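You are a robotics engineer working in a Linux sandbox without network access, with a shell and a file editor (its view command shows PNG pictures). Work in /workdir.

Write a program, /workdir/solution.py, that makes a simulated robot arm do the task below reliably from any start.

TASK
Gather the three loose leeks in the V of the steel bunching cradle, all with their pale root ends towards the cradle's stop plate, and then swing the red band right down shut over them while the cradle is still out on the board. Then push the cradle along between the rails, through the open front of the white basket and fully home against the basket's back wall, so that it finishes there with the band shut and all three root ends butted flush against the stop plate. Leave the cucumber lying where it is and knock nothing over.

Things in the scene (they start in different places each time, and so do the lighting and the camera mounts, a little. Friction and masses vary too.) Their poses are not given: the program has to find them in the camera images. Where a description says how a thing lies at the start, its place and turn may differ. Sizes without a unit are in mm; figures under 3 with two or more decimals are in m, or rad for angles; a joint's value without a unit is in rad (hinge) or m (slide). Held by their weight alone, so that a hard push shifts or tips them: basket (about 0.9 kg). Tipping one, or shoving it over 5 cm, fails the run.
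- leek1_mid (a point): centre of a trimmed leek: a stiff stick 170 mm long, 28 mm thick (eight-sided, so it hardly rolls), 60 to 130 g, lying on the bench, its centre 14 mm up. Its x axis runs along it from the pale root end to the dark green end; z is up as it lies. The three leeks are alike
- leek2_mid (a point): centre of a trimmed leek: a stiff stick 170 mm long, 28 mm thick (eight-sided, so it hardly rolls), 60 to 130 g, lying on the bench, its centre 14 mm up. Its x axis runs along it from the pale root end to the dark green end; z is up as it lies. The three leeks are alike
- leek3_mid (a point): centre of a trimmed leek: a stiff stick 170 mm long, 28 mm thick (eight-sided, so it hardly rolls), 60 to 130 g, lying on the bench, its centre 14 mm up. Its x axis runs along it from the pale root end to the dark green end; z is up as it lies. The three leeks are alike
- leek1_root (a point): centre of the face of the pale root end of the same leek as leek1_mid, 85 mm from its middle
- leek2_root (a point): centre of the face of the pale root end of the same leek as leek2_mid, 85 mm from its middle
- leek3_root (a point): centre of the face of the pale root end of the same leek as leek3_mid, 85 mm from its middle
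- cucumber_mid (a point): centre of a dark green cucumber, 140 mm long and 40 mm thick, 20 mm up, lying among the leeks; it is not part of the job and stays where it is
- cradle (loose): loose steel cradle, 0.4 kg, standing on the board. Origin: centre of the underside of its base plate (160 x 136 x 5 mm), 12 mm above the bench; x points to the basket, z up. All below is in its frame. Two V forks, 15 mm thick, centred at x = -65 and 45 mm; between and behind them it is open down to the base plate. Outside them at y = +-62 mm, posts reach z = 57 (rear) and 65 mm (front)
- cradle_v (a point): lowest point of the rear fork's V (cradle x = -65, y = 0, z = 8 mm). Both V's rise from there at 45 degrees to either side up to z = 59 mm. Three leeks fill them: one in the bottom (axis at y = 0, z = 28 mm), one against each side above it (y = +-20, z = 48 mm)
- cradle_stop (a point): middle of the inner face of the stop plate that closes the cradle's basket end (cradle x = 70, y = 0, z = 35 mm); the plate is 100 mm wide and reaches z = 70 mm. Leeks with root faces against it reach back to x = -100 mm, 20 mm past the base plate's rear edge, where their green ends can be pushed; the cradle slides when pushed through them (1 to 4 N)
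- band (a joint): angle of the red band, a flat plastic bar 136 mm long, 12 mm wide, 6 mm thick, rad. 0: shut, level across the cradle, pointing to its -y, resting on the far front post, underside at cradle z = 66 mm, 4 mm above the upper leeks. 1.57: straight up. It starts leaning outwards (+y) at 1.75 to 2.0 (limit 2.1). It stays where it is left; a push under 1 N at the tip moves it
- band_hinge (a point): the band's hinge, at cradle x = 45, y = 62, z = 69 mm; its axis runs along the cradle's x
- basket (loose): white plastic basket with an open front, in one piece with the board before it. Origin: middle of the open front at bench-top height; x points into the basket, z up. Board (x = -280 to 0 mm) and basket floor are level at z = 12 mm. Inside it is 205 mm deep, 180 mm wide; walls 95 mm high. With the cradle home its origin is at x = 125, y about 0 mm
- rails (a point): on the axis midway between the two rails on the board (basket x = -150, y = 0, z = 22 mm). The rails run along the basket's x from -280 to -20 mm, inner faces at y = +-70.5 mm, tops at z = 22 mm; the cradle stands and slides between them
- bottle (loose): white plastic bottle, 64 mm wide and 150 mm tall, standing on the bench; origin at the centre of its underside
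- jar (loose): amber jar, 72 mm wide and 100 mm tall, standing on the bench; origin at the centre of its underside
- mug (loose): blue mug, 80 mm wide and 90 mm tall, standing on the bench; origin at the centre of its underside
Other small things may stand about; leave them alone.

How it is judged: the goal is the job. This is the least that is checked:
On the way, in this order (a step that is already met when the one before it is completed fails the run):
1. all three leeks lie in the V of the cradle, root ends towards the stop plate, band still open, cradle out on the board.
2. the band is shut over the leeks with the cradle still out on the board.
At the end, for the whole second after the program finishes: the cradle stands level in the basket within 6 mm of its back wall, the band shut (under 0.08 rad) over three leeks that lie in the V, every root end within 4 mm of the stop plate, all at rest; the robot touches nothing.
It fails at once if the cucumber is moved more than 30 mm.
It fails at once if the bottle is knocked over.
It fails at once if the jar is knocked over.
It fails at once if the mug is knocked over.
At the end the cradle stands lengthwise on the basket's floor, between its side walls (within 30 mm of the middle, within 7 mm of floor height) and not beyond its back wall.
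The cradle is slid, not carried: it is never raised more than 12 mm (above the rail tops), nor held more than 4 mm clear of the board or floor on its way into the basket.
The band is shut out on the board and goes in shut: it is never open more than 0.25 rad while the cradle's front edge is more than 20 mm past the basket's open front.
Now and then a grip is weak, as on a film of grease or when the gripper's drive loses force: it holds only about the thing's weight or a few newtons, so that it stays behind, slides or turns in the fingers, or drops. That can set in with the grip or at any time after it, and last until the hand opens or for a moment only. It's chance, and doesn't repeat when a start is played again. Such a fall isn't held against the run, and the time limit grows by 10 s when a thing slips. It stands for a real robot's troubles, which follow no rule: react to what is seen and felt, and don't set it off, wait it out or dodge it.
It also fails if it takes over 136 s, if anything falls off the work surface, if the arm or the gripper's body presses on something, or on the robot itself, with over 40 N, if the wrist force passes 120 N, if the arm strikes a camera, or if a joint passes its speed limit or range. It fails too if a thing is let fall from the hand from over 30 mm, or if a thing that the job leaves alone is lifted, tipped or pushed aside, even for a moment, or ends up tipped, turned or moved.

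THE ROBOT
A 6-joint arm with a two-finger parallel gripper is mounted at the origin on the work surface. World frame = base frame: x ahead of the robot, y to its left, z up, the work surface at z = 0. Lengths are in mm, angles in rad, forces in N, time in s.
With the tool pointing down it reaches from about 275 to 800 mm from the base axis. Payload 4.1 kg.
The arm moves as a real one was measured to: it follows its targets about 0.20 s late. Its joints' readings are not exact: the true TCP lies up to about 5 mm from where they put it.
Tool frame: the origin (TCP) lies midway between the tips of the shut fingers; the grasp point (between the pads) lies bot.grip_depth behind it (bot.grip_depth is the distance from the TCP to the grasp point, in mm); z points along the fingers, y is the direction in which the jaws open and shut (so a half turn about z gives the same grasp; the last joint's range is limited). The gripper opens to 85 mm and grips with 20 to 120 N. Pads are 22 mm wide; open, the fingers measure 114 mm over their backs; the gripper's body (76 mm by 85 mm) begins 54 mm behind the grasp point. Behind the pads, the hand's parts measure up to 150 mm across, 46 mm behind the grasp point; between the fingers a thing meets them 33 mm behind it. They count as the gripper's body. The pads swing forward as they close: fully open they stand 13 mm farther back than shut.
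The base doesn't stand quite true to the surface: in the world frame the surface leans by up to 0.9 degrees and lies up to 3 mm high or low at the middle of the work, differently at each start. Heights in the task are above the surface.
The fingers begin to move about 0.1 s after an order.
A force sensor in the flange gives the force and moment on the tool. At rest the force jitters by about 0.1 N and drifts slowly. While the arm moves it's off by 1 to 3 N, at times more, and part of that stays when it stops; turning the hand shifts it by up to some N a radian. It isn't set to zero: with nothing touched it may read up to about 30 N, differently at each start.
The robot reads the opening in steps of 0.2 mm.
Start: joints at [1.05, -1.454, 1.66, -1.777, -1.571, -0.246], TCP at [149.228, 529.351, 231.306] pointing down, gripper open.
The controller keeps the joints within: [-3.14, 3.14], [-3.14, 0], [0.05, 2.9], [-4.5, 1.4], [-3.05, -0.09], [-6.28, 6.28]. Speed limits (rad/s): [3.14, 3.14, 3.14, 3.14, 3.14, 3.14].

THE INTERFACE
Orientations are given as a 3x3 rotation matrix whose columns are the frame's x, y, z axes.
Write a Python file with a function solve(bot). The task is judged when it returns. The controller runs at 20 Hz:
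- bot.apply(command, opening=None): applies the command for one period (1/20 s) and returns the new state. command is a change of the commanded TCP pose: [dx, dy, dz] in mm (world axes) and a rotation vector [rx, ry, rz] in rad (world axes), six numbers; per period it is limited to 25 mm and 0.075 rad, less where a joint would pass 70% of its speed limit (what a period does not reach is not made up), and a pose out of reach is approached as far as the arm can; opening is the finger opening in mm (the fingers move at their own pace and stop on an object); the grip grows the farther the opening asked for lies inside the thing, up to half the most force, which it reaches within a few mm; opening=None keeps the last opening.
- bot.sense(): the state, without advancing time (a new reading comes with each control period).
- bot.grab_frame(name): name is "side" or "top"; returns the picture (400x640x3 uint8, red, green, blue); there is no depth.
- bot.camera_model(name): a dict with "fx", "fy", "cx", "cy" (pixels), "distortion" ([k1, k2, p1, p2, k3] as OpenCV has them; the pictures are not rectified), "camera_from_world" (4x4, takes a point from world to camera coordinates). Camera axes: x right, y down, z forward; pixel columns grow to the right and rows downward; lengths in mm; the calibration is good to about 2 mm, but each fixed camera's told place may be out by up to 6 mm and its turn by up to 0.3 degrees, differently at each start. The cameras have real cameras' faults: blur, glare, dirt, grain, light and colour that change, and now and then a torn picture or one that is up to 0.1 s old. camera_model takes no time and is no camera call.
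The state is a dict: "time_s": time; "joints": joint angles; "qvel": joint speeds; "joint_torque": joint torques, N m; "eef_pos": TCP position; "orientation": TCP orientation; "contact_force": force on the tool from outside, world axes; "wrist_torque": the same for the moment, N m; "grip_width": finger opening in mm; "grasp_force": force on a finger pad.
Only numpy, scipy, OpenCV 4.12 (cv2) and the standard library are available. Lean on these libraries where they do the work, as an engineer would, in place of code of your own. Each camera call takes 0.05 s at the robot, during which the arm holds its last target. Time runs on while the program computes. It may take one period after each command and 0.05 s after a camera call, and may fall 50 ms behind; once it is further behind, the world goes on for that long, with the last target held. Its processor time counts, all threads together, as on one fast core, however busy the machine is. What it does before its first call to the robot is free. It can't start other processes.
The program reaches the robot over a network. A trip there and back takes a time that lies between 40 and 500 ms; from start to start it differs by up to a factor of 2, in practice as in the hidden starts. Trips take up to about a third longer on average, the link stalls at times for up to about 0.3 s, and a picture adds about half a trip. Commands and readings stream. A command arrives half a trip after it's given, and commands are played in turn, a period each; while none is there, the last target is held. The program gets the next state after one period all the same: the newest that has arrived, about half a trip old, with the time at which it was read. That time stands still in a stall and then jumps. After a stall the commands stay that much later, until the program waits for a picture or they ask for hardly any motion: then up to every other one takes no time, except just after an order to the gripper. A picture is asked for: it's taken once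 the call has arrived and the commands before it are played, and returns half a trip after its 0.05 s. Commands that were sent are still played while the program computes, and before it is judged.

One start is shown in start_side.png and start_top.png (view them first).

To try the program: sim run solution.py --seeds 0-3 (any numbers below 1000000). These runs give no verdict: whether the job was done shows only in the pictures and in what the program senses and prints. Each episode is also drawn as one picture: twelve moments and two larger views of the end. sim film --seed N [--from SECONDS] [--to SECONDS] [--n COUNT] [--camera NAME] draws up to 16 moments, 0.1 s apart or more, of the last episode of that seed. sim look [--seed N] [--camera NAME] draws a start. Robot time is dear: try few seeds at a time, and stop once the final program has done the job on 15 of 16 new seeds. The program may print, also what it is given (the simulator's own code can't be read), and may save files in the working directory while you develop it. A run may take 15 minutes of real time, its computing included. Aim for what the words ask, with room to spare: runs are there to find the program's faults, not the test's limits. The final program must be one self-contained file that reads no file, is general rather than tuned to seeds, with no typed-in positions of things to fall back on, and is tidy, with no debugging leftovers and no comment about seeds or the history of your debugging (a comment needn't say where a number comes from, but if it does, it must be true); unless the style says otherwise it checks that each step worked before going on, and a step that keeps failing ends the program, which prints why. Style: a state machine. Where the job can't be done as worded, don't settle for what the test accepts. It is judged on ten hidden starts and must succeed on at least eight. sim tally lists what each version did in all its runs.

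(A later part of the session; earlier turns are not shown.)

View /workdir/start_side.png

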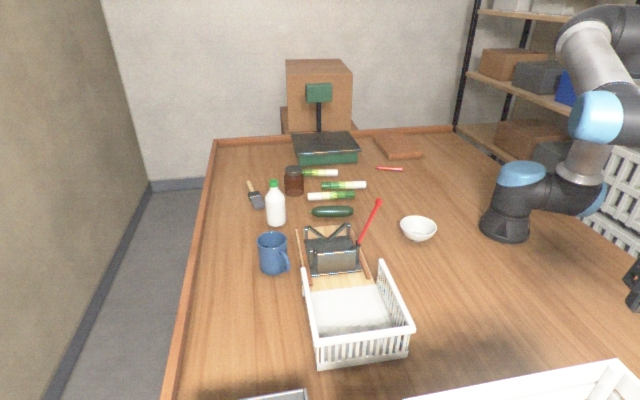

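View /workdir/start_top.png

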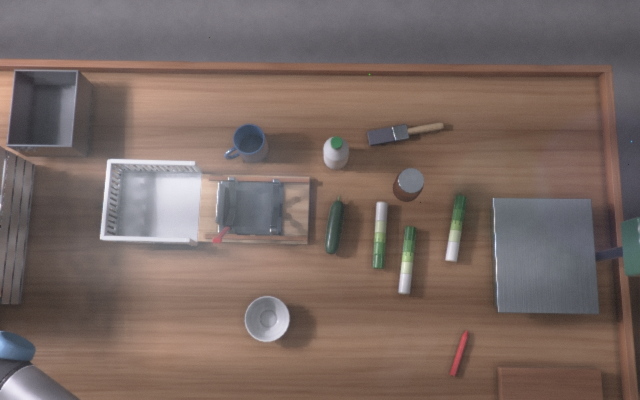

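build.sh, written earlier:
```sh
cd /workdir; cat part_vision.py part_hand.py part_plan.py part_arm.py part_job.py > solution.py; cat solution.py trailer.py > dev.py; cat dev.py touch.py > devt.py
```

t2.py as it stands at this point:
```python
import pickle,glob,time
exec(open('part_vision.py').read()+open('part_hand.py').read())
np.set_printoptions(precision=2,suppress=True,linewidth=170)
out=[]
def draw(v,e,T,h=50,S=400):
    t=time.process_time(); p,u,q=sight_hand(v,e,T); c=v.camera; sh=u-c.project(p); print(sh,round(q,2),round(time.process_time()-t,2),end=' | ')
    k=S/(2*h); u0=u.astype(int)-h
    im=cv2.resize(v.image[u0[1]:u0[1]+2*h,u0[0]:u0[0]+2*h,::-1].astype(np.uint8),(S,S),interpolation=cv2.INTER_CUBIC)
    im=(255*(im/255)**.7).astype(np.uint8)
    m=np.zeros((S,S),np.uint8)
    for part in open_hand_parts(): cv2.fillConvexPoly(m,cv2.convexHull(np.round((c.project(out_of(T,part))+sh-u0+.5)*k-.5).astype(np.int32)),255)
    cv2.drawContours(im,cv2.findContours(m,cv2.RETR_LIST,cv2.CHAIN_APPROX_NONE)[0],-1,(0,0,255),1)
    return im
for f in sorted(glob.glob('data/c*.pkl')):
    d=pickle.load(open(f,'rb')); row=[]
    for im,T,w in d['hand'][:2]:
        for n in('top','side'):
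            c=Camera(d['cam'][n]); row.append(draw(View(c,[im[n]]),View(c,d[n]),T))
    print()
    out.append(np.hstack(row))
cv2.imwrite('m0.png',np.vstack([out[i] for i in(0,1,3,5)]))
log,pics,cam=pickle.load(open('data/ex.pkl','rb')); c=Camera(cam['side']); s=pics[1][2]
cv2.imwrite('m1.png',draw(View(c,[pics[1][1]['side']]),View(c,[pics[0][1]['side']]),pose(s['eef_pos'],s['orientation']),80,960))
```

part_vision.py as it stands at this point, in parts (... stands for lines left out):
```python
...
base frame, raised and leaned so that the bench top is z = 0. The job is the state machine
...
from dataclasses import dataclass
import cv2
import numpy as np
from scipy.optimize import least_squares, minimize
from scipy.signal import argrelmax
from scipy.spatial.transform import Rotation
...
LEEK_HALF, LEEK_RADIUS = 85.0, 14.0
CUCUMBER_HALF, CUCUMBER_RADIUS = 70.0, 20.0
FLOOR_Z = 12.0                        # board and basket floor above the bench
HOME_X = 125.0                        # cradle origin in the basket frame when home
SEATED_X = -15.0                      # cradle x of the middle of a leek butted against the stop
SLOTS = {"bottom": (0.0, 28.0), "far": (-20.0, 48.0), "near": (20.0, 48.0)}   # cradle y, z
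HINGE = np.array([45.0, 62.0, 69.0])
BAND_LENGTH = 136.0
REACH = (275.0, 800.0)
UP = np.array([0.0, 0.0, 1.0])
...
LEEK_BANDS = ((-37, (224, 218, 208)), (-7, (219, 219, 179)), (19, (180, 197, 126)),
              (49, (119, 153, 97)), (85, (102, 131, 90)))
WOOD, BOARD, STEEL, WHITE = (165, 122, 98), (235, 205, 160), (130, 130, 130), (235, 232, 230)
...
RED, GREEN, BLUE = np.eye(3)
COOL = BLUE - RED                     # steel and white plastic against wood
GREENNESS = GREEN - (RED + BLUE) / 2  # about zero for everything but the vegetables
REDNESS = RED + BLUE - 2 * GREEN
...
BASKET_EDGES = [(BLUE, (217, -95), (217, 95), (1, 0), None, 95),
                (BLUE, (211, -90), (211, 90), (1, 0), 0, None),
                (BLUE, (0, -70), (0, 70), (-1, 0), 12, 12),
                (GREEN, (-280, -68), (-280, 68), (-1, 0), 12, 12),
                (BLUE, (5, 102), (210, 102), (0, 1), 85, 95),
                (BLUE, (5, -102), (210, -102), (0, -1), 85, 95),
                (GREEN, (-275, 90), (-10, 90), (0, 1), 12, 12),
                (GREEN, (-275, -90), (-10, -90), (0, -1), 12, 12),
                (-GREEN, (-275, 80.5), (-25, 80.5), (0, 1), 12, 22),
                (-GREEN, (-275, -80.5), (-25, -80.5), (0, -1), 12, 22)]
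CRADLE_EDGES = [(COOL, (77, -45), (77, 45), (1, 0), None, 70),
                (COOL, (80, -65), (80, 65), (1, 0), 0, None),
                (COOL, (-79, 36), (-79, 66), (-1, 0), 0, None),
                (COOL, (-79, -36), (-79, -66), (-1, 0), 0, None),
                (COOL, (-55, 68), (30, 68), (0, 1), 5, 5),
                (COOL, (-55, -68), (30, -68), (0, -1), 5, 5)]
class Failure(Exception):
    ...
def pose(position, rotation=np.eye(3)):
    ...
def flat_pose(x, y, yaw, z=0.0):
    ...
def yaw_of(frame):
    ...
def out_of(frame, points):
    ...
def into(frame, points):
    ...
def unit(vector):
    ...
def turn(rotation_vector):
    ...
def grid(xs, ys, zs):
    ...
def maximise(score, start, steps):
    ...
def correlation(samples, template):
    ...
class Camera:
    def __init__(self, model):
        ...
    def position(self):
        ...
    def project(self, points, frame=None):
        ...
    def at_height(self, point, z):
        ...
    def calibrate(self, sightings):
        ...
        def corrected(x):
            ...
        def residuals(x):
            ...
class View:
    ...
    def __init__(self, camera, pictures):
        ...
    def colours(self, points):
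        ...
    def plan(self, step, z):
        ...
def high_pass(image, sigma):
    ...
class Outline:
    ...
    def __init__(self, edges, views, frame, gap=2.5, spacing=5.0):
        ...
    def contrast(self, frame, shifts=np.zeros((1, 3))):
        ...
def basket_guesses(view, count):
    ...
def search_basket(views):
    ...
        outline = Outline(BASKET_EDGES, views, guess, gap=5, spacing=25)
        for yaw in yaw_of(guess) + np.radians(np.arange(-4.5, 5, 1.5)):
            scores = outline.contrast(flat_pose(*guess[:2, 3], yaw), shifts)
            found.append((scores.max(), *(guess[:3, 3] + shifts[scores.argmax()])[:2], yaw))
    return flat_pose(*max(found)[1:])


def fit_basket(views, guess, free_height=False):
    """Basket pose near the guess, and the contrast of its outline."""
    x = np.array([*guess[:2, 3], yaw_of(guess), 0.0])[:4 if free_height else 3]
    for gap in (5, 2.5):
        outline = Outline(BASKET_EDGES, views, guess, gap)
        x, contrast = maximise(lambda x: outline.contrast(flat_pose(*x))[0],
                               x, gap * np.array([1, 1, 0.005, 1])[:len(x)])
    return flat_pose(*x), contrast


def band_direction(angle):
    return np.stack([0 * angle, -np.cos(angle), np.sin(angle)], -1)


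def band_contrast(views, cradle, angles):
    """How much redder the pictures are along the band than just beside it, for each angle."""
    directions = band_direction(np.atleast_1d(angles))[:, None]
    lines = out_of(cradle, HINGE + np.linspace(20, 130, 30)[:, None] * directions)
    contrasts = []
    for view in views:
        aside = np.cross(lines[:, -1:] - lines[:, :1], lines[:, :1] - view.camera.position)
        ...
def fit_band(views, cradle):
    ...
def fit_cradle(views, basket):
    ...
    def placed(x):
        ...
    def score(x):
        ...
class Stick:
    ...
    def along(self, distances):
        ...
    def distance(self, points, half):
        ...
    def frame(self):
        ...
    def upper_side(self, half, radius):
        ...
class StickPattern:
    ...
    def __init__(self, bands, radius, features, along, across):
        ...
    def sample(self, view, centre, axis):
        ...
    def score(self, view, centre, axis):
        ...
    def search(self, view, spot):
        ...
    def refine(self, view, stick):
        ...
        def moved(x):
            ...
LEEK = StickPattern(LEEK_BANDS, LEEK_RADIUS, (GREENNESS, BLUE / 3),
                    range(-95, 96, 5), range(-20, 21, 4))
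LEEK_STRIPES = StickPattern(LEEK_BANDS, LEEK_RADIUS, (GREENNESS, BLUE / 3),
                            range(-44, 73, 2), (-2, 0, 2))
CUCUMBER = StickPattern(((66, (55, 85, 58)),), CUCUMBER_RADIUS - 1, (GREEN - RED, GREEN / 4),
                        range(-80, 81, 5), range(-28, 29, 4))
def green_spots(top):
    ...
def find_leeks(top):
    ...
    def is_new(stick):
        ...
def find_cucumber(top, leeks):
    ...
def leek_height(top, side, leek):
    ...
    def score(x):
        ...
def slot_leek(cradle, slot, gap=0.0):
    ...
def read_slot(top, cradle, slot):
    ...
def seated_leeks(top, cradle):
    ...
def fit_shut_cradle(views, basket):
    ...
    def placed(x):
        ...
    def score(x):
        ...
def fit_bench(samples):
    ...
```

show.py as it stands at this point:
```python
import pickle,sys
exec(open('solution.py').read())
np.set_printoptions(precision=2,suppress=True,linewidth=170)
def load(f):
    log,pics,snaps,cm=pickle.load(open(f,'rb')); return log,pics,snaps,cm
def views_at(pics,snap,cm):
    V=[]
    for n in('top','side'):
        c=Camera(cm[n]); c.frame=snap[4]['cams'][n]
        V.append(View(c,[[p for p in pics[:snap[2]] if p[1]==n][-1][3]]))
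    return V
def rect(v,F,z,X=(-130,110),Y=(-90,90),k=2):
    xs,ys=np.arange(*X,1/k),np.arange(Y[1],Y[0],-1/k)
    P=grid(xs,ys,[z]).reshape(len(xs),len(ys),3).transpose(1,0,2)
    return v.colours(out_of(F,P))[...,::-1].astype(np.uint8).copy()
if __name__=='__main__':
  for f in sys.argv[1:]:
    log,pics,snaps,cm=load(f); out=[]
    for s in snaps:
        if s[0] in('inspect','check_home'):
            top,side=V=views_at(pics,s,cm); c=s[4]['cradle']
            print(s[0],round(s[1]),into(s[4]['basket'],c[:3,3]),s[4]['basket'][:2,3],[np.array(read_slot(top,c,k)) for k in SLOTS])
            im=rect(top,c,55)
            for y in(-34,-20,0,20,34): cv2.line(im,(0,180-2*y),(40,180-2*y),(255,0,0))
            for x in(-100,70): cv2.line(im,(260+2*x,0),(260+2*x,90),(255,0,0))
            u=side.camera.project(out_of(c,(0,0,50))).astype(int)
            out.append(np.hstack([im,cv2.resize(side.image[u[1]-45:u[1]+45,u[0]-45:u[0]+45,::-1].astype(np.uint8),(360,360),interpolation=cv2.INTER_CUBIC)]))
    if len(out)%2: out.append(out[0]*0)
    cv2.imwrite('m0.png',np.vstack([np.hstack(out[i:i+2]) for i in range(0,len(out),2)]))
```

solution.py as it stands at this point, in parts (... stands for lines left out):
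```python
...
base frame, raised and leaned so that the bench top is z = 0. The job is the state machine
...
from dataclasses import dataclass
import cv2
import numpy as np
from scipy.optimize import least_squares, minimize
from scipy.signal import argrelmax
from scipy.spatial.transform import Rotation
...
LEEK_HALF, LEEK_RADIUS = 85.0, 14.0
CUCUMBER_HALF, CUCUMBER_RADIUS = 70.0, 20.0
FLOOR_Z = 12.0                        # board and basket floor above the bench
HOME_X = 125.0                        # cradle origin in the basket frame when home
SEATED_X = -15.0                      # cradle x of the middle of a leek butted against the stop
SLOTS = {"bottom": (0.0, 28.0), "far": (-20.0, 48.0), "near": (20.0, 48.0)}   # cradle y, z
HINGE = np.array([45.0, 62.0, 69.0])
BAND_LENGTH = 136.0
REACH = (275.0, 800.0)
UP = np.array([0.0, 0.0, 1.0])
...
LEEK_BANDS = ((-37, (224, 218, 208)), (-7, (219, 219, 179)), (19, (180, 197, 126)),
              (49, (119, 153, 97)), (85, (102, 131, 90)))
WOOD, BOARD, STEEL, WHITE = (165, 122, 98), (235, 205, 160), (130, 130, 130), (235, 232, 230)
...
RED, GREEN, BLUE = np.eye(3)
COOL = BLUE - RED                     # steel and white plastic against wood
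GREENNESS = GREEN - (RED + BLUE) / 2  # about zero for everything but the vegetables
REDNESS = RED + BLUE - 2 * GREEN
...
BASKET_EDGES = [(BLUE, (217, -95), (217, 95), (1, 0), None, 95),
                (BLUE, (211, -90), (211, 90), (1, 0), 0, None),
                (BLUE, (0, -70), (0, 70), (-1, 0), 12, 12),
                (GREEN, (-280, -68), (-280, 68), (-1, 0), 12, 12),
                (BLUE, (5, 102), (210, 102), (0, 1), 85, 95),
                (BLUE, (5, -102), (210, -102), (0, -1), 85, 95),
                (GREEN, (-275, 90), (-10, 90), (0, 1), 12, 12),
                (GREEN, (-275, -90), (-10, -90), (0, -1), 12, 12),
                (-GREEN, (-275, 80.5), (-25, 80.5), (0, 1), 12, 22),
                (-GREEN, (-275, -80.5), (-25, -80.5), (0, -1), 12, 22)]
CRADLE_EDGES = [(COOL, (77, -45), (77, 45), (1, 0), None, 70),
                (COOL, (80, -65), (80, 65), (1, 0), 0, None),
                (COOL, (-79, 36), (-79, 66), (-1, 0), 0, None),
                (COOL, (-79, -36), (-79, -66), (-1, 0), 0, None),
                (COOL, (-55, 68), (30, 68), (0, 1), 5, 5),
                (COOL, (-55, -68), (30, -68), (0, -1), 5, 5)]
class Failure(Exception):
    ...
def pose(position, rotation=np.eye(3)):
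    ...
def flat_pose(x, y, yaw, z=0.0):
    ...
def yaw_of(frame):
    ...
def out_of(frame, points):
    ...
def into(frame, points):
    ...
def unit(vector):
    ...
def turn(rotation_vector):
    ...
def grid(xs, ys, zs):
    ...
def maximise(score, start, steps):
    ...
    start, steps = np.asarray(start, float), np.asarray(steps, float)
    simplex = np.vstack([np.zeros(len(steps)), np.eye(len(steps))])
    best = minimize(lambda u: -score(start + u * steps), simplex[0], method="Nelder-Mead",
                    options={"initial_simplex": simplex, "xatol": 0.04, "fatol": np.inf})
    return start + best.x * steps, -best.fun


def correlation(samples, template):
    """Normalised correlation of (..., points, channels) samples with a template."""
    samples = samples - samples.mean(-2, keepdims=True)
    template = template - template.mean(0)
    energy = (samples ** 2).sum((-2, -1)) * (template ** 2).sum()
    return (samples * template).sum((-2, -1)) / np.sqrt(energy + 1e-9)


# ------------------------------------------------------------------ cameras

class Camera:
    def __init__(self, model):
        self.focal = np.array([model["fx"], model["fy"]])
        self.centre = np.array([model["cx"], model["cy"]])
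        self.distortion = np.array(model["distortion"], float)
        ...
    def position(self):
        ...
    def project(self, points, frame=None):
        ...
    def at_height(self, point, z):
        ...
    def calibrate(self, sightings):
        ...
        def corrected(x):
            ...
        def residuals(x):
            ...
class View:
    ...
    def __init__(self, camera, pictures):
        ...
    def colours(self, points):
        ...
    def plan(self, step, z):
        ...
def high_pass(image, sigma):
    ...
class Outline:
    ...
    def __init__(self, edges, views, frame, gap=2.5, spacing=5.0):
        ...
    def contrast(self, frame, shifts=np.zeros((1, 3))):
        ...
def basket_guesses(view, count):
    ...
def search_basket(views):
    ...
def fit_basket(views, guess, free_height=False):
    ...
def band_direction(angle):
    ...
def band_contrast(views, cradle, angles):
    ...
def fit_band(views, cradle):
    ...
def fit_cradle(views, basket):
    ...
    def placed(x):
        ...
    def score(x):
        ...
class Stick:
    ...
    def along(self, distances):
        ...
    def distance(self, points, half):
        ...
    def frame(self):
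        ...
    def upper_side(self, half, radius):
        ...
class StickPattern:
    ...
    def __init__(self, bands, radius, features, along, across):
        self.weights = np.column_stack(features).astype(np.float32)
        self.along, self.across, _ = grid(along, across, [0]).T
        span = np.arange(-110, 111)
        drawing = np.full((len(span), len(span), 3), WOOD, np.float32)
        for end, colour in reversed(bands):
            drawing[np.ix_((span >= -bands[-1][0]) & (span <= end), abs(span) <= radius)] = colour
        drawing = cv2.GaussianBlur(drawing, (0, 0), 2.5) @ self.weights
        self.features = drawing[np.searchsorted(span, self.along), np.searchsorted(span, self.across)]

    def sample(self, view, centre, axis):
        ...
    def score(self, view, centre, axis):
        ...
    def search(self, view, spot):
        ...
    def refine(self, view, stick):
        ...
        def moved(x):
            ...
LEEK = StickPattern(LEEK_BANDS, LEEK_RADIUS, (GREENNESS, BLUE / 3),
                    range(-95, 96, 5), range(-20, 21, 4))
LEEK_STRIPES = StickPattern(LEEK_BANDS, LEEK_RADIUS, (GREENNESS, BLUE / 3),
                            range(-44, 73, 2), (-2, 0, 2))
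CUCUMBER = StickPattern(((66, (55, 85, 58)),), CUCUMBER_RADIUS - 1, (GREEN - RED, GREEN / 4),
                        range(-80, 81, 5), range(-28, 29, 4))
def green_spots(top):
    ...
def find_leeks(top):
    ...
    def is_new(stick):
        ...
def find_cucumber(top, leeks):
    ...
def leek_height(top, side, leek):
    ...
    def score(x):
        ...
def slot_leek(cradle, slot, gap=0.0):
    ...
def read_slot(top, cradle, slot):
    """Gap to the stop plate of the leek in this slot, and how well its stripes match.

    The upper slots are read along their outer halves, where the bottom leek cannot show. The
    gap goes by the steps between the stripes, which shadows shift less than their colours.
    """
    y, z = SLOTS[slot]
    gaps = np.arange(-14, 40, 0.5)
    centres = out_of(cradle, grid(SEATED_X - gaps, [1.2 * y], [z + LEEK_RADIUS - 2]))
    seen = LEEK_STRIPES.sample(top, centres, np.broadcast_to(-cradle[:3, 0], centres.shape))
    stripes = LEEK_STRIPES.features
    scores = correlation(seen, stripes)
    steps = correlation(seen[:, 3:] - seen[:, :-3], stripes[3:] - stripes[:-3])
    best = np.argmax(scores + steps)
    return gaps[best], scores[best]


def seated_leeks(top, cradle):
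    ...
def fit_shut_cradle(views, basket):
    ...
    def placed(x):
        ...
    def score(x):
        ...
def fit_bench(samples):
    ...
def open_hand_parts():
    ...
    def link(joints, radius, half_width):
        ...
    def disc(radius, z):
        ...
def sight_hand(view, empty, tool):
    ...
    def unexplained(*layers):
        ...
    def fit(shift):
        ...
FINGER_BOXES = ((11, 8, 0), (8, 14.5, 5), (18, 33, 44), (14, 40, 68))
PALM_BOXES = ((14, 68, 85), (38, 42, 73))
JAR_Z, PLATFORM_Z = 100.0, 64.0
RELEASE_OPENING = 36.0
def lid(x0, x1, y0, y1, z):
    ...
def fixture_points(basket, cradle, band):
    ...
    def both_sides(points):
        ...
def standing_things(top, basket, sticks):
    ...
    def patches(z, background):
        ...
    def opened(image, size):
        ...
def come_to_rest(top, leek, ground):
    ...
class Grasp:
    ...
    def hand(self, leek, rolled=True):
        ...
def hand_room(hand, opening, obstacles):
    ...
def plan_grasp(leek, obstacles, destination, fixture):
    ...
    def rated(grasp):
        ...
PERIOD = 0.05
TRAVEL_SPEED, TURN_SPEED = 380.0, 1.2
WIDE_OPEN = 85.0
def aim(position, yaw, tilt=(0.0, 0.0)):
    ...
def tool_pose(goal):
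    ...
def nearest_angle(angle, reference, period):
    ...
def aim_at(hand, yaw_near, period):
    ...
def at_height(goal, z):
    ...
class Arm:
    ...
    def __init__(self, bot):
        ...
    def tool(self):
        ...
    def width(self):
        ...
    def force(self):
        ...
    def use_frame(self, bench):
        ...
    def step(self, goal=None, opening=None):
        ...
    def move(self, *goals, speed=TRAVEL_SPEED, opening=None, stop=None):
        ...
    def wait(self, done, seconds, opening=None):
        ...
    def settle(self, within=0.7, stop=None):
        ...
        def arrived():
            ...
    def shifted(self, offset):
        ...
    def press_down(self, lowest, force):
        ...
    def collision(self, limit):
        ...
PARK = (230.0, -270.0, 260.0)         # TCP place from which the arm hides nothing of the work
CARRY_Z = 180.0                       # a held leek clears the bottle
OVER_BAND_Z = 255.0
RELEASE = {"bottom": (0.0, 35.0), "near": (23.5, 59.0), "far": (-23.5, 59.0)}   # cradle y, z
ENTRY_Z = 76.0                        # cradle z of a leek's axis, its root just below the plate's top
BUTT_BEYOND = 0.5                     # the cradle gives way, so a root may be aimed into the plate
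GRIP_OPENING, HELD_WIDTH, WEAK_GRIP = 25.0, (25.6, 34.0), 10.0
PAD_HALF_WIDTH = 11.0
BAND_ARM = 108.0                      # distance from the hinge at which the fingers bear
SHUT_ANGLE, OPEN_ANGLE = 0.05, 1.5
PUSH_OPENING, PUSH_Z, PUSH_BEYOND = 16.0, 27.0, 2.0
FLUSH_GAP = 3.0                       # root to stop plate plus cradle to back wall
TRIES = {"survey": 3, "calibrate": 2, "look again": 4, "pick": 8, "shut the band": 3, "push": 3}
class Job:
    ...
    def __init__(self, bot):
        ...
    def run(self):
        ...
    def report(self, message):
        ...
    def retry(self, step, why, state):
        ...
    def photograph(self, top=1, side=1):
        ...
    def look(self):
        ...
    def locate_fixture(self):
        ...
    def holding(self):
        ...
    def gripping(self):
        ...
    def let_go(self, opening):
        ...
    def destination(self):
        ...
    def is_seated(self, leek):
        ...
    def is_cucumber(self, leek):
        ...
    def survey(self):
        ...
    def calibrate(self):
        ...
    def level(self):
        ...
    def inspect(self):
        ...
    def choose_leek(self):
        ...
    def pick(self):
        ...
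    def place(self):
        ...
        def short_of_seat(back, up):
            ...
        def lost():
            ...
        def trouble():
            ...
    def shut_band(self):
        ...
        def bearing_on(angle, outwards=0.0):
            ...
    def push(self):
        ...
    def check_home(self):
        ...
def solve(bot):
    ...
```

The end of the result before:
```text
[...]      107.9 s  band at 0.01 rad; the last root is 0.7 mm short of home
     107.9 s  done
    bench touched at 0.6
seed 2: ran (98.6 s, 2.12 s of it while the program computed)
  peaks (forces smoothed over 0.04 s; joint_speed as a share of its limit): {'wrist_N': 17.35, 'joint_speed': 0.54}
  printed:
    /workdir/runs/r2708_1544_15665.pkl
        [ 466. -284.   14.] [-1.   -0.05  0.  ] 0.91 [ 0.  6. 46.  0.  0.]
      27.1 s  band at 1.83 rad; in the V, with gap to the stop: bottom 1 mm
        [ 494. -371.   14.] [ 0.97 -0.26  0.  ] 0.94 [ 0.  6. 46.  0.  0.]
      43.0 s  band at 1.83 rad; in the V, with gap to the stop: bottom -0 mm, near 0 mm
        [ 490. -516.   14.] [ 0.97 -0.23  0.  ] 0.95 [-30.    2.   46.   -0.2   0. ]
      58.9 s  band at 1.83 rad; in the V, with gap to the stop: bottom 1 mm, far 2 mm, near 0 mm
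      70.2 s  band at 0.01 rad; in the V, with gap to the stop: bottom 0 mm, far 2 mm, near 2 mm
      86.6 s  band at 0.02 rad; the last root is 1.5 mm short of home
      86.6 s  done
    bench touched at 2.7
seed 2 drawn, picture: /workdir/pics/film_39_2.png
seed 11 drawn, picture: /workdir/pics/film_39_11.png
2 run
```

```bash
cd /workdir; python3 - <<'E'
s=open('part_vision.py').read()
a=s.index('def fit_basket'); b=s.index('def band_direction')
s=s[:a]+'''def fit_basket(views, guess, free_height=False):
    """Basket pose near the guess, and the contrast of its outline."""
    level = flat_pose(*guess[:2, 3], yaw_of(guess))
    shifts = grid(range(-32, 33, 4), range(-12, 13, 4), range(-12, 13, 4) if free_height else [0])
    shifts = shifts @ level[:3, :3].T
    contrasts = Outline(BASKET_EDGES, views, level, gap=4, spacing=20).contrast(level, shifts)
    *place, z = level[:3, 3] + shifts[contrasts.argmax()]
    x = np.array([*place, yaw_of(level), z])[:4 if free_height else 3]
    for gap in (4, 2.5):
        outline = Outline(BASKET_EDGES, views, level, gap)
        x, contrast = maximise(lambda x: outline.contrast(flat_pose(*x))[0],
                               x, gap * np.array([1, 1, 0.005, 1])[:len(x)])
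    return flat_pose(*x), contrast


'''+s[b:]
open('part_vision.py','w').write(s)
E
sh build.sh; cat > t7.py <<'E'
from show import *
import glob
for f in sorted(glob.glob('runs/*')+glob.glob('old/*')):
    log,pics,snaps,cm=load(f)
    for s in snaps:
        if s[0] in('calibrate',):
            V=views_at(pics,snaps[0][:4]+(s[4],),cm); b,bc=fit_basket(V,s[4]['basket'],True)
            print(f,b[:3,3],round(bc),[ (fit_basket([v],b)[1].round()) for v in V],[round(float(leek_height(*V,LEEK.refine(V[0],Stick(*l)))[0]-14),1) for l in s[4]['leeks']])
        if s[0] in('inspect','check_home'):
            V=views_at(pics,s,cm); b,bc=fit_basket(V,s[4]['basket']); c=fit_cradle(V,b)[0] if s[0]=='inspect' else fit_shut_cradle(V,b)
            print('  ',s[0],round(s[1]),round(bc),into(b,c[:3,3])[:2],' | '.join(' '.join('%5.1f/%4.2f'%read_slot(v,c,k) for k in SLOTS) for v in V))
    L=[l[2] for l in log if l[0]=='shut_band']; B=np.linalg.inv(snaps[-1][4]['bench'])
    if L: print('   band pressed to',min((B@[*s['eef_pos'],1])[2] for s in L)-84,[ (round(l[2]['grip_width'],1),round(l[2]['grasp_force'])) for l in log if l[0]=='place'][5::120])
E
python3 t7.py | sed 's/np.float64//g'; python3 show.py runs/r2613* >/dev/null
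```

View /workdir/m0.png

```text
old/r2783_1640_15713.pkl [591.69  73.21   3.63] 36 [(43.0), (35.0)] [8.0, 7.8, 8.6]
   inspect 27 32 [-122.58   -0.35]   0.0/0.99  39.5/0.53  24.5/0.46 |   2.0/0.96  30.0/-0.06 -14.0/0.26
   inspect 36 35 [-122.57   -0.32]   0.5/0.99  35.0/0.46  25.0/0.43 |   1.5/0.97  32.5/0.05  12.5/0.23
   inspect 52 36 [-118.34    0.  ]   0.0/0.98  28.0/0.37   1.0/0.99 |   1.0/0.96  34.0/0.09   0.0/0.97
   inspect 67 35 [-113.47   -0.26]   0.0/0.99   1.5/0.98   1.0/0.99 |   1.5/0.97   0.5/0.96   0.5/0.93
   inspect 81 31 [-113.33    0.01]   0.5/0.93   2.0/0.97   2.0/0.98 |  27.5/0.67   2.5/0.93   2.5/0.89
   inspect 82 36 [-113.76   -0.1 ]   0.5/0.93   1.5/0.97   1.5/0.98 |  26.5/0.66   3.0/0.95   4.0/0.92
   inspect 84 35 [-113.64    0.01]   0.0/0.93   2.0/0.97   1.5/0.98 |  27.0/0.71   3.5/0.95   4.0/0.93
   band pressed to 0.14415757442141341 [(26.1, 62), (36.1, 0), (36.1, 0), (36.1, 0)]
old/r2829_1538_15658.pkl [499.15 205.19   0.18] 30 [(35.0), (28.0)] [7.0, 8.2, 6.3]
   inspect 28 28 [-134.6    -0.51]   0.0/0.98  25.5/0.53 -12.5/0.43 |   4.0/0.96   1.5/0.46  21.5/-0.01
   inspect 44 29 [-131.84   -0.37]   0.0/0.96  25.5/0.53   1.0/0.94 |   4.0/0.97 -14.0/0.85   6.5/0.90
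   inspect 61 28 [-126.52   -0.7 ]   0.0/0.80   0.5/0.98   1.5/0.94 |   1.0/0.84   2.0/0.98   5.5/0.88
   inspect 74 25 [-126.45   -1.03]   0.0/0.78   0.5/0.98   1.5/0.93 |  28.0/0.75   4.0/0.96   6.5/0.87
   inspect 76 27 [-126.45   -0.73]   0.0/0.78   1.0/0.98   1.5/0.93 |  28.0/0.76   3.5/0.97   7.0/0.88
   inspect 78 28 [-126.62   -0.8 ]   0.0/0.78   0.5/0.98   1.5/0.94 |  29.0/0.73   3.5/0.97   6.5/0.88
   band pressed to 1.2264860050906066 [(26.1, 60), (36.1, 0), (36.1, 0), (26.1, 60)]
old/r3172_1733_15609.pkl [583.51 180.23   3.56] 38 [(40.0), (42.0)] [3.2, 6.9, 3.8]
   inspect 27 39 [-108.07    1.34]  -0.5/0.98  38.0/0.56  31.5/0.37 |   2.0/0.94  -1.5/-0.36  24.0/0.14
   inspect 43 39 [-106.45    1.25]  -1.0/0.98  36.0/0.73   0.0/0.98 |   2.0/0.96 -14.0/-0.14   2.0/0.94
   inspect 59 39 [-104.45    0.48]  -0.5/0.97  -0.5/0.97   0.0/0.97 |  -0.5/0.89   1.0/0.94   3.5/0.94
   inspect 72 40 [-103.97    1.42]   1.0/0.97   1.0/0.96   0.5/0.98 | -10.0/0.72   3.0/0.92   5.0/0.91
   inspect 74 38 [-104.4     1.17]  -1.5/0.95  -0.5/0.95   0.0/0.98 | -10.0/0.75   2.5/0.90  26.0/0.78
   inspect 76 38 [-104.27    1.33]  -1.0/0.95   0.0/0.97   0.0/0.98 | -11.0/0.73   2.0/0.94   4.5/0.94
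   band pressed to 1.4206068849691462 [(26.3, 62), (36.1, 0), (36.1, 0), (36.1, 0)]
runs/r2613_1555_15686.pkl [548.79 133.31  -2.88] 22 [(13.0), (31.0)] [0.1, 1.3, -0.1]
   inspect 31 22 [-145.46    1.57]   0.0/0.97  24.0/0.50  28.5/0.63 |   1.0/0.90 -14.0/0.21  39.5/0.49
   inspect 48 24 [-144.22    1.49]  -0.5/0.91  26.0/0.53   0.0/0.93 |  28.0/0.78 -14.0/0.57  25.5/0.79
   inspect 65 25 [-142.52    0.81]  -0.5/0.94   1.0/0.93   0.5/0.98 |  27.0/0.82  26.5/0.82  26.5/0.82
   inspect 79 24 [-142.59    1.49]  -0.5/0.94  30.5/0.80   1.0/0.88 |  25.0/0.69   4.0/0.97   3.0/0.95
   inspect 81 24 [-142.52    1.13]   0.0/0.90  30.5/0.76  32.0/0.85 |  25.5/0.70   4.0/0.98   3.5/0.96
   inspect 84 21 [-142.23    1.69]   0.5/0.96  31.5/0.80   2.0/0.88 |  27.0/0.70   5.0/0.91   5.0/0.93
   inspect 86 24 [-142.35    1.14]   0.0/0.96   2.5/0.83   1.0/0.95 |  27.0/0.78  26.5/0.79   4.0/0.91
   check_home 103 34 [123.7    1.74]  -1.5/0.92  23.5/0.75  -0.5/0.87 |   6.5/0.80   2.0/0.91   3.0/0.93
   check_home 105 33 [124.34   1.69]  -1.5/0.88   0.5/0.85  24.5/0.82 |   6.5/0.87  29.0/0.70  29.0/0.76
   check_home 108 33 [124.47   1.16]  -1.5/0.89   0.0/0.92   0.5/0.93 |   7.0/0.80   2.0/0.94   3.5/0.95
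   band pressed to 1.3202632099027056 [(26.5, 59), (36.1, 0), (26.3, 59), (26.5, 59)]
runs/r2708_1544_15665.pkl [490.98 149.38   2.03] 51 [(59.0), (50.0)] [-4.9, -2.8, -1.7]
   inspect 27 51 [-126.81    0.71]   0.5/0.98  39.5/0.38  24.0/0.42 |   2.5/0.97 -14.0/0.26  21.5/0.35
   inspect 43 51 [-125.37    0.75]  -0.5/0.98  25.5/0.33   0.0/0.98 |   1.5/0.98 -14.0/0.18   2.5/0.97
   inspect 59 51 [-122.5     0.65]   1.0/0.98   2.0/0.98   1.0/0.98 |   2.0/0.96   3.0/0.97   4.0/0.97
   inspect 70 53 [-122.7     0.67]   0.5/0.87   2.0/0.97   1.5/0.98 |  28.5/0.77   5.0/0.97   5.5/0.97
   check_home 87 52 [125.05   3.77]  -0.5/0.83   1.5/0.98   1.0/0.98 |   9.5/0.83   3.0/0.95   4.5/0.95
   band pressed to 2.843692841702932 [(26.5, 59), (36.1, 0), (33.7, 0), (27.0, 59)]
```

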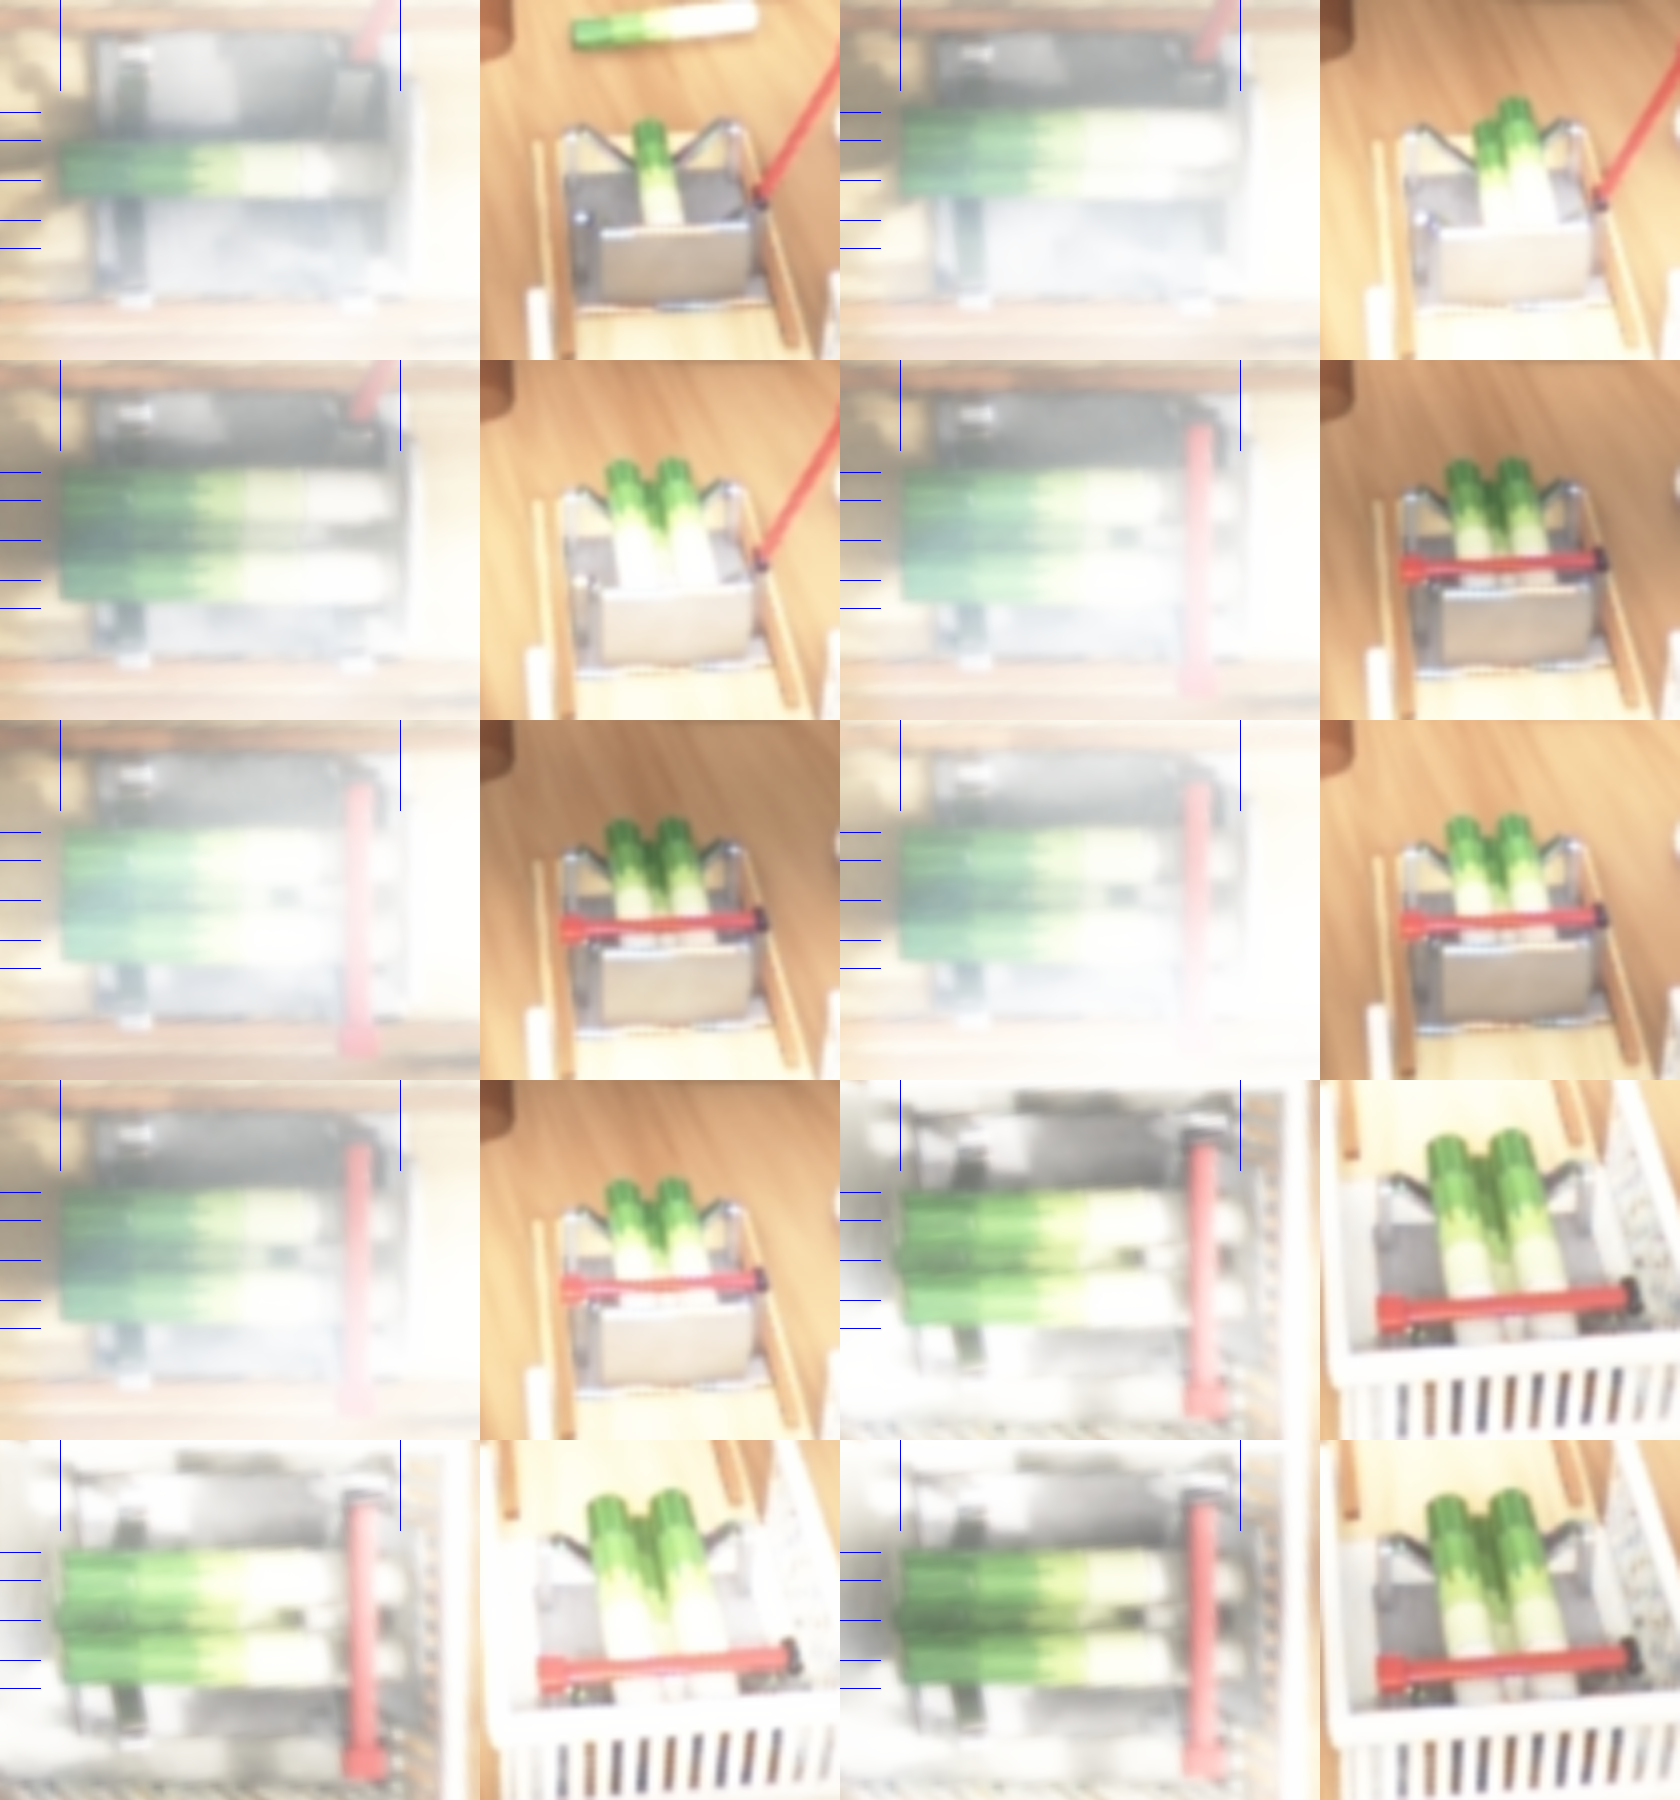

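```bash
cd /workdir; python3 - <<'E'
s=open('part_vision.py').read()
a=s.index('def correlation'); b=s.index('# ------------------------------------------------------------------ cameras')
s=s[:a]+'''def correlation(samples, templates):
    """Best normalised correlation of (..., points, channels) samples with any of the templates."""
    def normalised(values):
        values = (values - values.mean(-2, keepdims=True)).reshape(*values.shape[:-2], -1)
        return values / (np.linalg.norm(values, axis=-1, keepdims=True) + 1e-6)

    return (normalised(samples) @ normalised(templates).T).max(-1)


'''+s[b:]
s=s.replace('''        drawing = cv2.GaussianBlur(drawing, (0, 0), 2.5) @ self.weights
        self.features = drawing[np.searchsorted(span, self.along), np.searchsorted(span, self.across)]
''','''        cells = np.searchsorted(span, self.along), np.searchsorted(span, self.across)
        # Glare burns out the pale stripes, so the pattern comes in several exposures.
        self.features = np.array([cv2.GaussianBlur(np.minimum(gain * drawing, 255), (0, 0), 2.5)[cells]
                                  for gain in (1.0, 1.3, 1.6)]) @ self.weights
''')
s=s.replace('stripes[3:] - stripes[:-3]','stripes[:, 3:] - stripes[:, :-3]')
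s=s.replace('''    best = np.argmax(scores + steps)
''','''    # The green must also stop at the leek's end, which rules out matches one stripe off.
    ends = centres[:, None] - np.outer((66, 72, 78, 98, 101, 104), cradle[:3, 0])
    drop = top.colours(ends) @ GREENNESS @ (1, 1, 1, -1, -1, -1)
    best = np.argmax(scores + steps + 0.5 * drop / (abs(drop).max() + 1))
''')
open('part_vision.py','w').write(s)
E
sh build.sh; python3 t7.py | sed 's/np.float64//g' | cut -d'|' -f1;  python3 - <<'E'
import pickle
exec(open('/workdir/solution.py').read())
np.set_printoptions(precision=2,suppress=True,linewidth=170)
for i in range(24):
    d=pickle.load(open(f'/workdir/data/s{i}.pkl','rb'))
    V=top,side=[View(Camera(d['cam'][n]),d[n]) for n in('top','side')]
    b,c=fit_basket(V,search_basket(V),True); b,_=fit_basket([top],b); cr,cc=fit_cradle([top],b)
    print(i,round(c),np.array([l.score for l in find_leeks(top)]),np.ravel([read_slot(top,cr,s) for s in SLOTS]))
E
```

```text
old/r2783_1640_15713.pkl [591.69  73.21   3.63] 36 [(43.0), (35.0)] [8.0, 7.8, 8.6]
   inspect 27 32 [-122.58   -0.35]   0.0/0.99  39.5/0.65  24.5/0.55 
   inspect 36 35 [-122.57   -0.32]   0.0/0.99  39.5/0.61  24.5/0.54 
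   inspect 52 36 [-118.34    0.  ]   0.0/0.98  26.0/0.52   0.5/0.99 
   inspect 67 35 [-113.47   -0.26]   0.0/0.99   1.5/0.98   1.0/0.99 
   inspect 81 31 [-113.33    0.01]   0.5/0.93   1.5/0.97   1.5/0.98 
   inspect 82 36 [-113.76   -0.1 ]   0.0/0.94   1.5/0.97   1.5/0.98 
   inspect 84 35 [-113.64    0.01]   0.0/0.94   2.0/0.97   1.5/0.98 
   band pressed to 0.14415757442141341 [(26.1, 62), (36.1, 0), (36.1, 0), (36.1, 0)]
old/r2829_1538_15658.pkl [499.15 205.19   0.18] 30 [(35.0), (28.0)] [7.0, 8.2, 6.3]
   inspect 28 28 [-134.6    -0.51]   0.0/0.98  26.0/0.56  39.5/-0.06 
   inspect 44 29 [-131.84   -0.37]   0.0/0.96  26.0/0.56   1.0/0.94 
   inspect 61 28 [-126.52   -0.7 ]   0.0/0.80   0.5/0.98   1.5/0.94 
   inspect 74 25 [-126.45   -1.03]   0.0/0.78   0.5/0.98   1.5/0.93 
   inspect 76 27 [-126.45   -0.73]   0.0/0.78   0.5/0.98   1.5/0.93 
   inspect 78 28 [-126.62   -0.8 ]  -0.5/0.78   0.5/0.98   1.5/0.94 
   band pressed to 1.2264860050906066 [(26.1, 60), (36.1, 0), (36.1, 0), (26.1, 60)]
old/r3172_1733_15609.pkl [583.51 180.23   3.56] 38 [(40.0), (42.0)] [3.2, 6.9, 3.8]
   inspect 27 39 [-108.07    1.34]  -0.5/0.98  39.5/0.56  13.5/0.43 
   inspect 43 39 [-106.45    1.25]  -1.0/0.98  39.5/0.75   0.0/0.98 
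   inspect 59 39 [-104.45    0.48]  -0.5/0.97   0.0/0.97   0.0/0.97 
   inspect 72 40 [-103.97    1.42]   1.0/0.97   1.0/0.96   0.5/0.98 
   inspect 74 38 [-104.4     1.17]  -1.0/0.95  -0.5/0.95   0.0/0.98 
   inspect 76 38 [-104.27    1.33]  -0.5/0.96   0.0/0.97   0.0/0.98 
   band pressed to 1.4206068849691462 [(26.3, 62), (36.1, 0), (36.1, 0), (36.1, 0)]
runs/r2613_1555_15686.pkl [548.79 133.31  -2.88] 22 [(13.0), (31.0)] [0.1, 1.3, -0.0]
   inspect 31 22 [-145.46    1.57]   0.0/0.97  25.5/0.51  33.5/0.64 
   inspect 48 24 [-144.22    1.49]   0.0/0.95  26.0/0.57   0.0/0.94 
   inspect 65 25 [-142.52    0.81]  -0.5/0.94   1.0/0.96   0.5/0.98 
   inspect 79 24 [-142.59    1.49]  -0.5/0.95   1.0/0.97   0.0/0.94 
   inspect 81 24 [-142.52    1.13]   0.0/0.93   0.0/0.97   1.0/0.92 
   inspect 84 21 [-142.23    1.69]   1.0/0.96   0.5/0.96   2.0/0.95 
   inspect 86 24 [-142.35    1.14]   0.0/0.96   1.5/0.96   0.5/0.95 
   check_home 103 34 [123.76   1.68]  -1.5/0.94  -1.5/0.96  -1.5/0.97 
   check_home 105 33 [124.39   1.94]  -1.0/0.92  -0.5/0.98  -1.5/0.96 
   check_home 108 33 [124.46   0.9 ]  -1.0/0.89   0.5/0.97   0.5/0.96 
   band pressed to 1.3202632099027056 [(26.5, 59), (36.1, 0), (26.3, 59), (26.5, 59)]
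runs/r2708_1544_15665.pkl [490.98 149.38   2.03] 51 [(59.0), (50.0)] [-4.9, -2.9, -1.6]
   inspect 27 51 [-126.81    0.71]   0.5/0.98  39.5/0.38  24.0/0.44 
   inspect 43 51 [-125.37    0.75]  -0.5/0.98  26.0/0.42   0.0/0.98 
   inspect 59 51 [-122.5     0.65]   1.0/0.98   2.0/0.98   1.0/0.98 
   inspect 70 53 [-122.7     0.67]   0.5/0.89   2.0/0.97   1.5/0.98 
   check_home 87 52 [125.07   3.85]   0.0/0.85   1.0/0.98   1.0/0.98 
   band pressed to 2.843692841702932 [(26.5, 59), (36.1, 0), (33.7, 0), (27.0, 59)]
0 35 [0.94 0.91 0.89 0.64] [39.5   0.57 38.5   0.65 39.5   0.68]
1 28 [0.96 0.95 0.92 0.71 0.69 0.63] [39.5   0.59 35.5   0.52 39.5   0.69]
2 39 [0.94 0.94 0.94 0.67] [39.5   0.66 39.5   0.68 39.5   0.58]
3 31 [0.94 0.94 0.92 0.67] [38.    0.66 33.5   0.66 36.    0.47]
4 51 [0.95 0.94 0.91 0.67] [39.5   0.36 39.5   0.54 39.5   0.4 ]
5 35 [0.93 0.93 0.92 0.76] [39.5   0.53 39.5   0.71 39.5   0.64]
6 39 [0.96 0.95 0.95 0.71] [39.5   0.77 39.5   0.7  39.5   0.72]
7 27 [0.95 0.94 0.92 0.65 0.61] [39.5   0.52 39.5   0.61 39.5   0.5 ]
8 46 [0.96 0.95 0.94 0.73 0.72] [39.5   0.21 37.    0.5  36.5   0.32]
9 33 [0.93 0.93 0.93 0.66] [39.    0.64 39.5   0.72 39.5   0.63]
10 36 [0.96 0.96 0.93 0.61 0.6 ] [39.5   0.71 34.    0.64 39.5   0.68]
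11 42 [0.94 0.94 0.93 0.66 0.62] [39.5   0.38 39.5   0.53 39.5   0.62]
12 19 [0.91 0.91 0.89 0.6 ] [39.5   0.63 33.    0.56 39.5   0.6 ]
13 27 [0.93 0.93 0.92 0.74] [22.5   0.6  29.5   0.55 23.5   0.54]
14 28 [0.93 0.92 0.91 0.62] [39.5   0.67 39.5   0.7  39.5   0.66]
15 32 [0.94 0.94 0.92 0.67 0.61] [39.5   0.67 39.5   0.66 39.5   0.68]
16 35 [0.95 0.94 0.94 0.75] [39.5   0.37 36.5   0.42 39.5   0.61]
17 27 [0.95 0.95 0.94 0.64 0.62] [39.5   0.65 39.5   0.55 39.5   0.59]
18 36 [0.94 0.92 0.89 0.62 0.61] [27.5   0.56 13.5   0.41 39.5   0.4 ]
19 40 [0.94 0.94 0.93 0.62] [39.5   0.6  39.5   0.73 39.5   0.65]
20 36 [0.95 0.95 0.93 0.64 0.62] [39.5   0.34 38.    0.61 39.5   0.42]
21 25 [0.96 0.95 0.95 0.7  0.62] [39.5   0.51 39.5   0.53 39.5   0.53]
22 33 [0.96 0.96 0.94 0.72 0.67] [39.5   0.53 38.5   0.64 39.5   0.65]
23 40 [0.96 0.96 0.95 0.71] [39.5   0.57 39.5   0.56 39.5   0.53]
```

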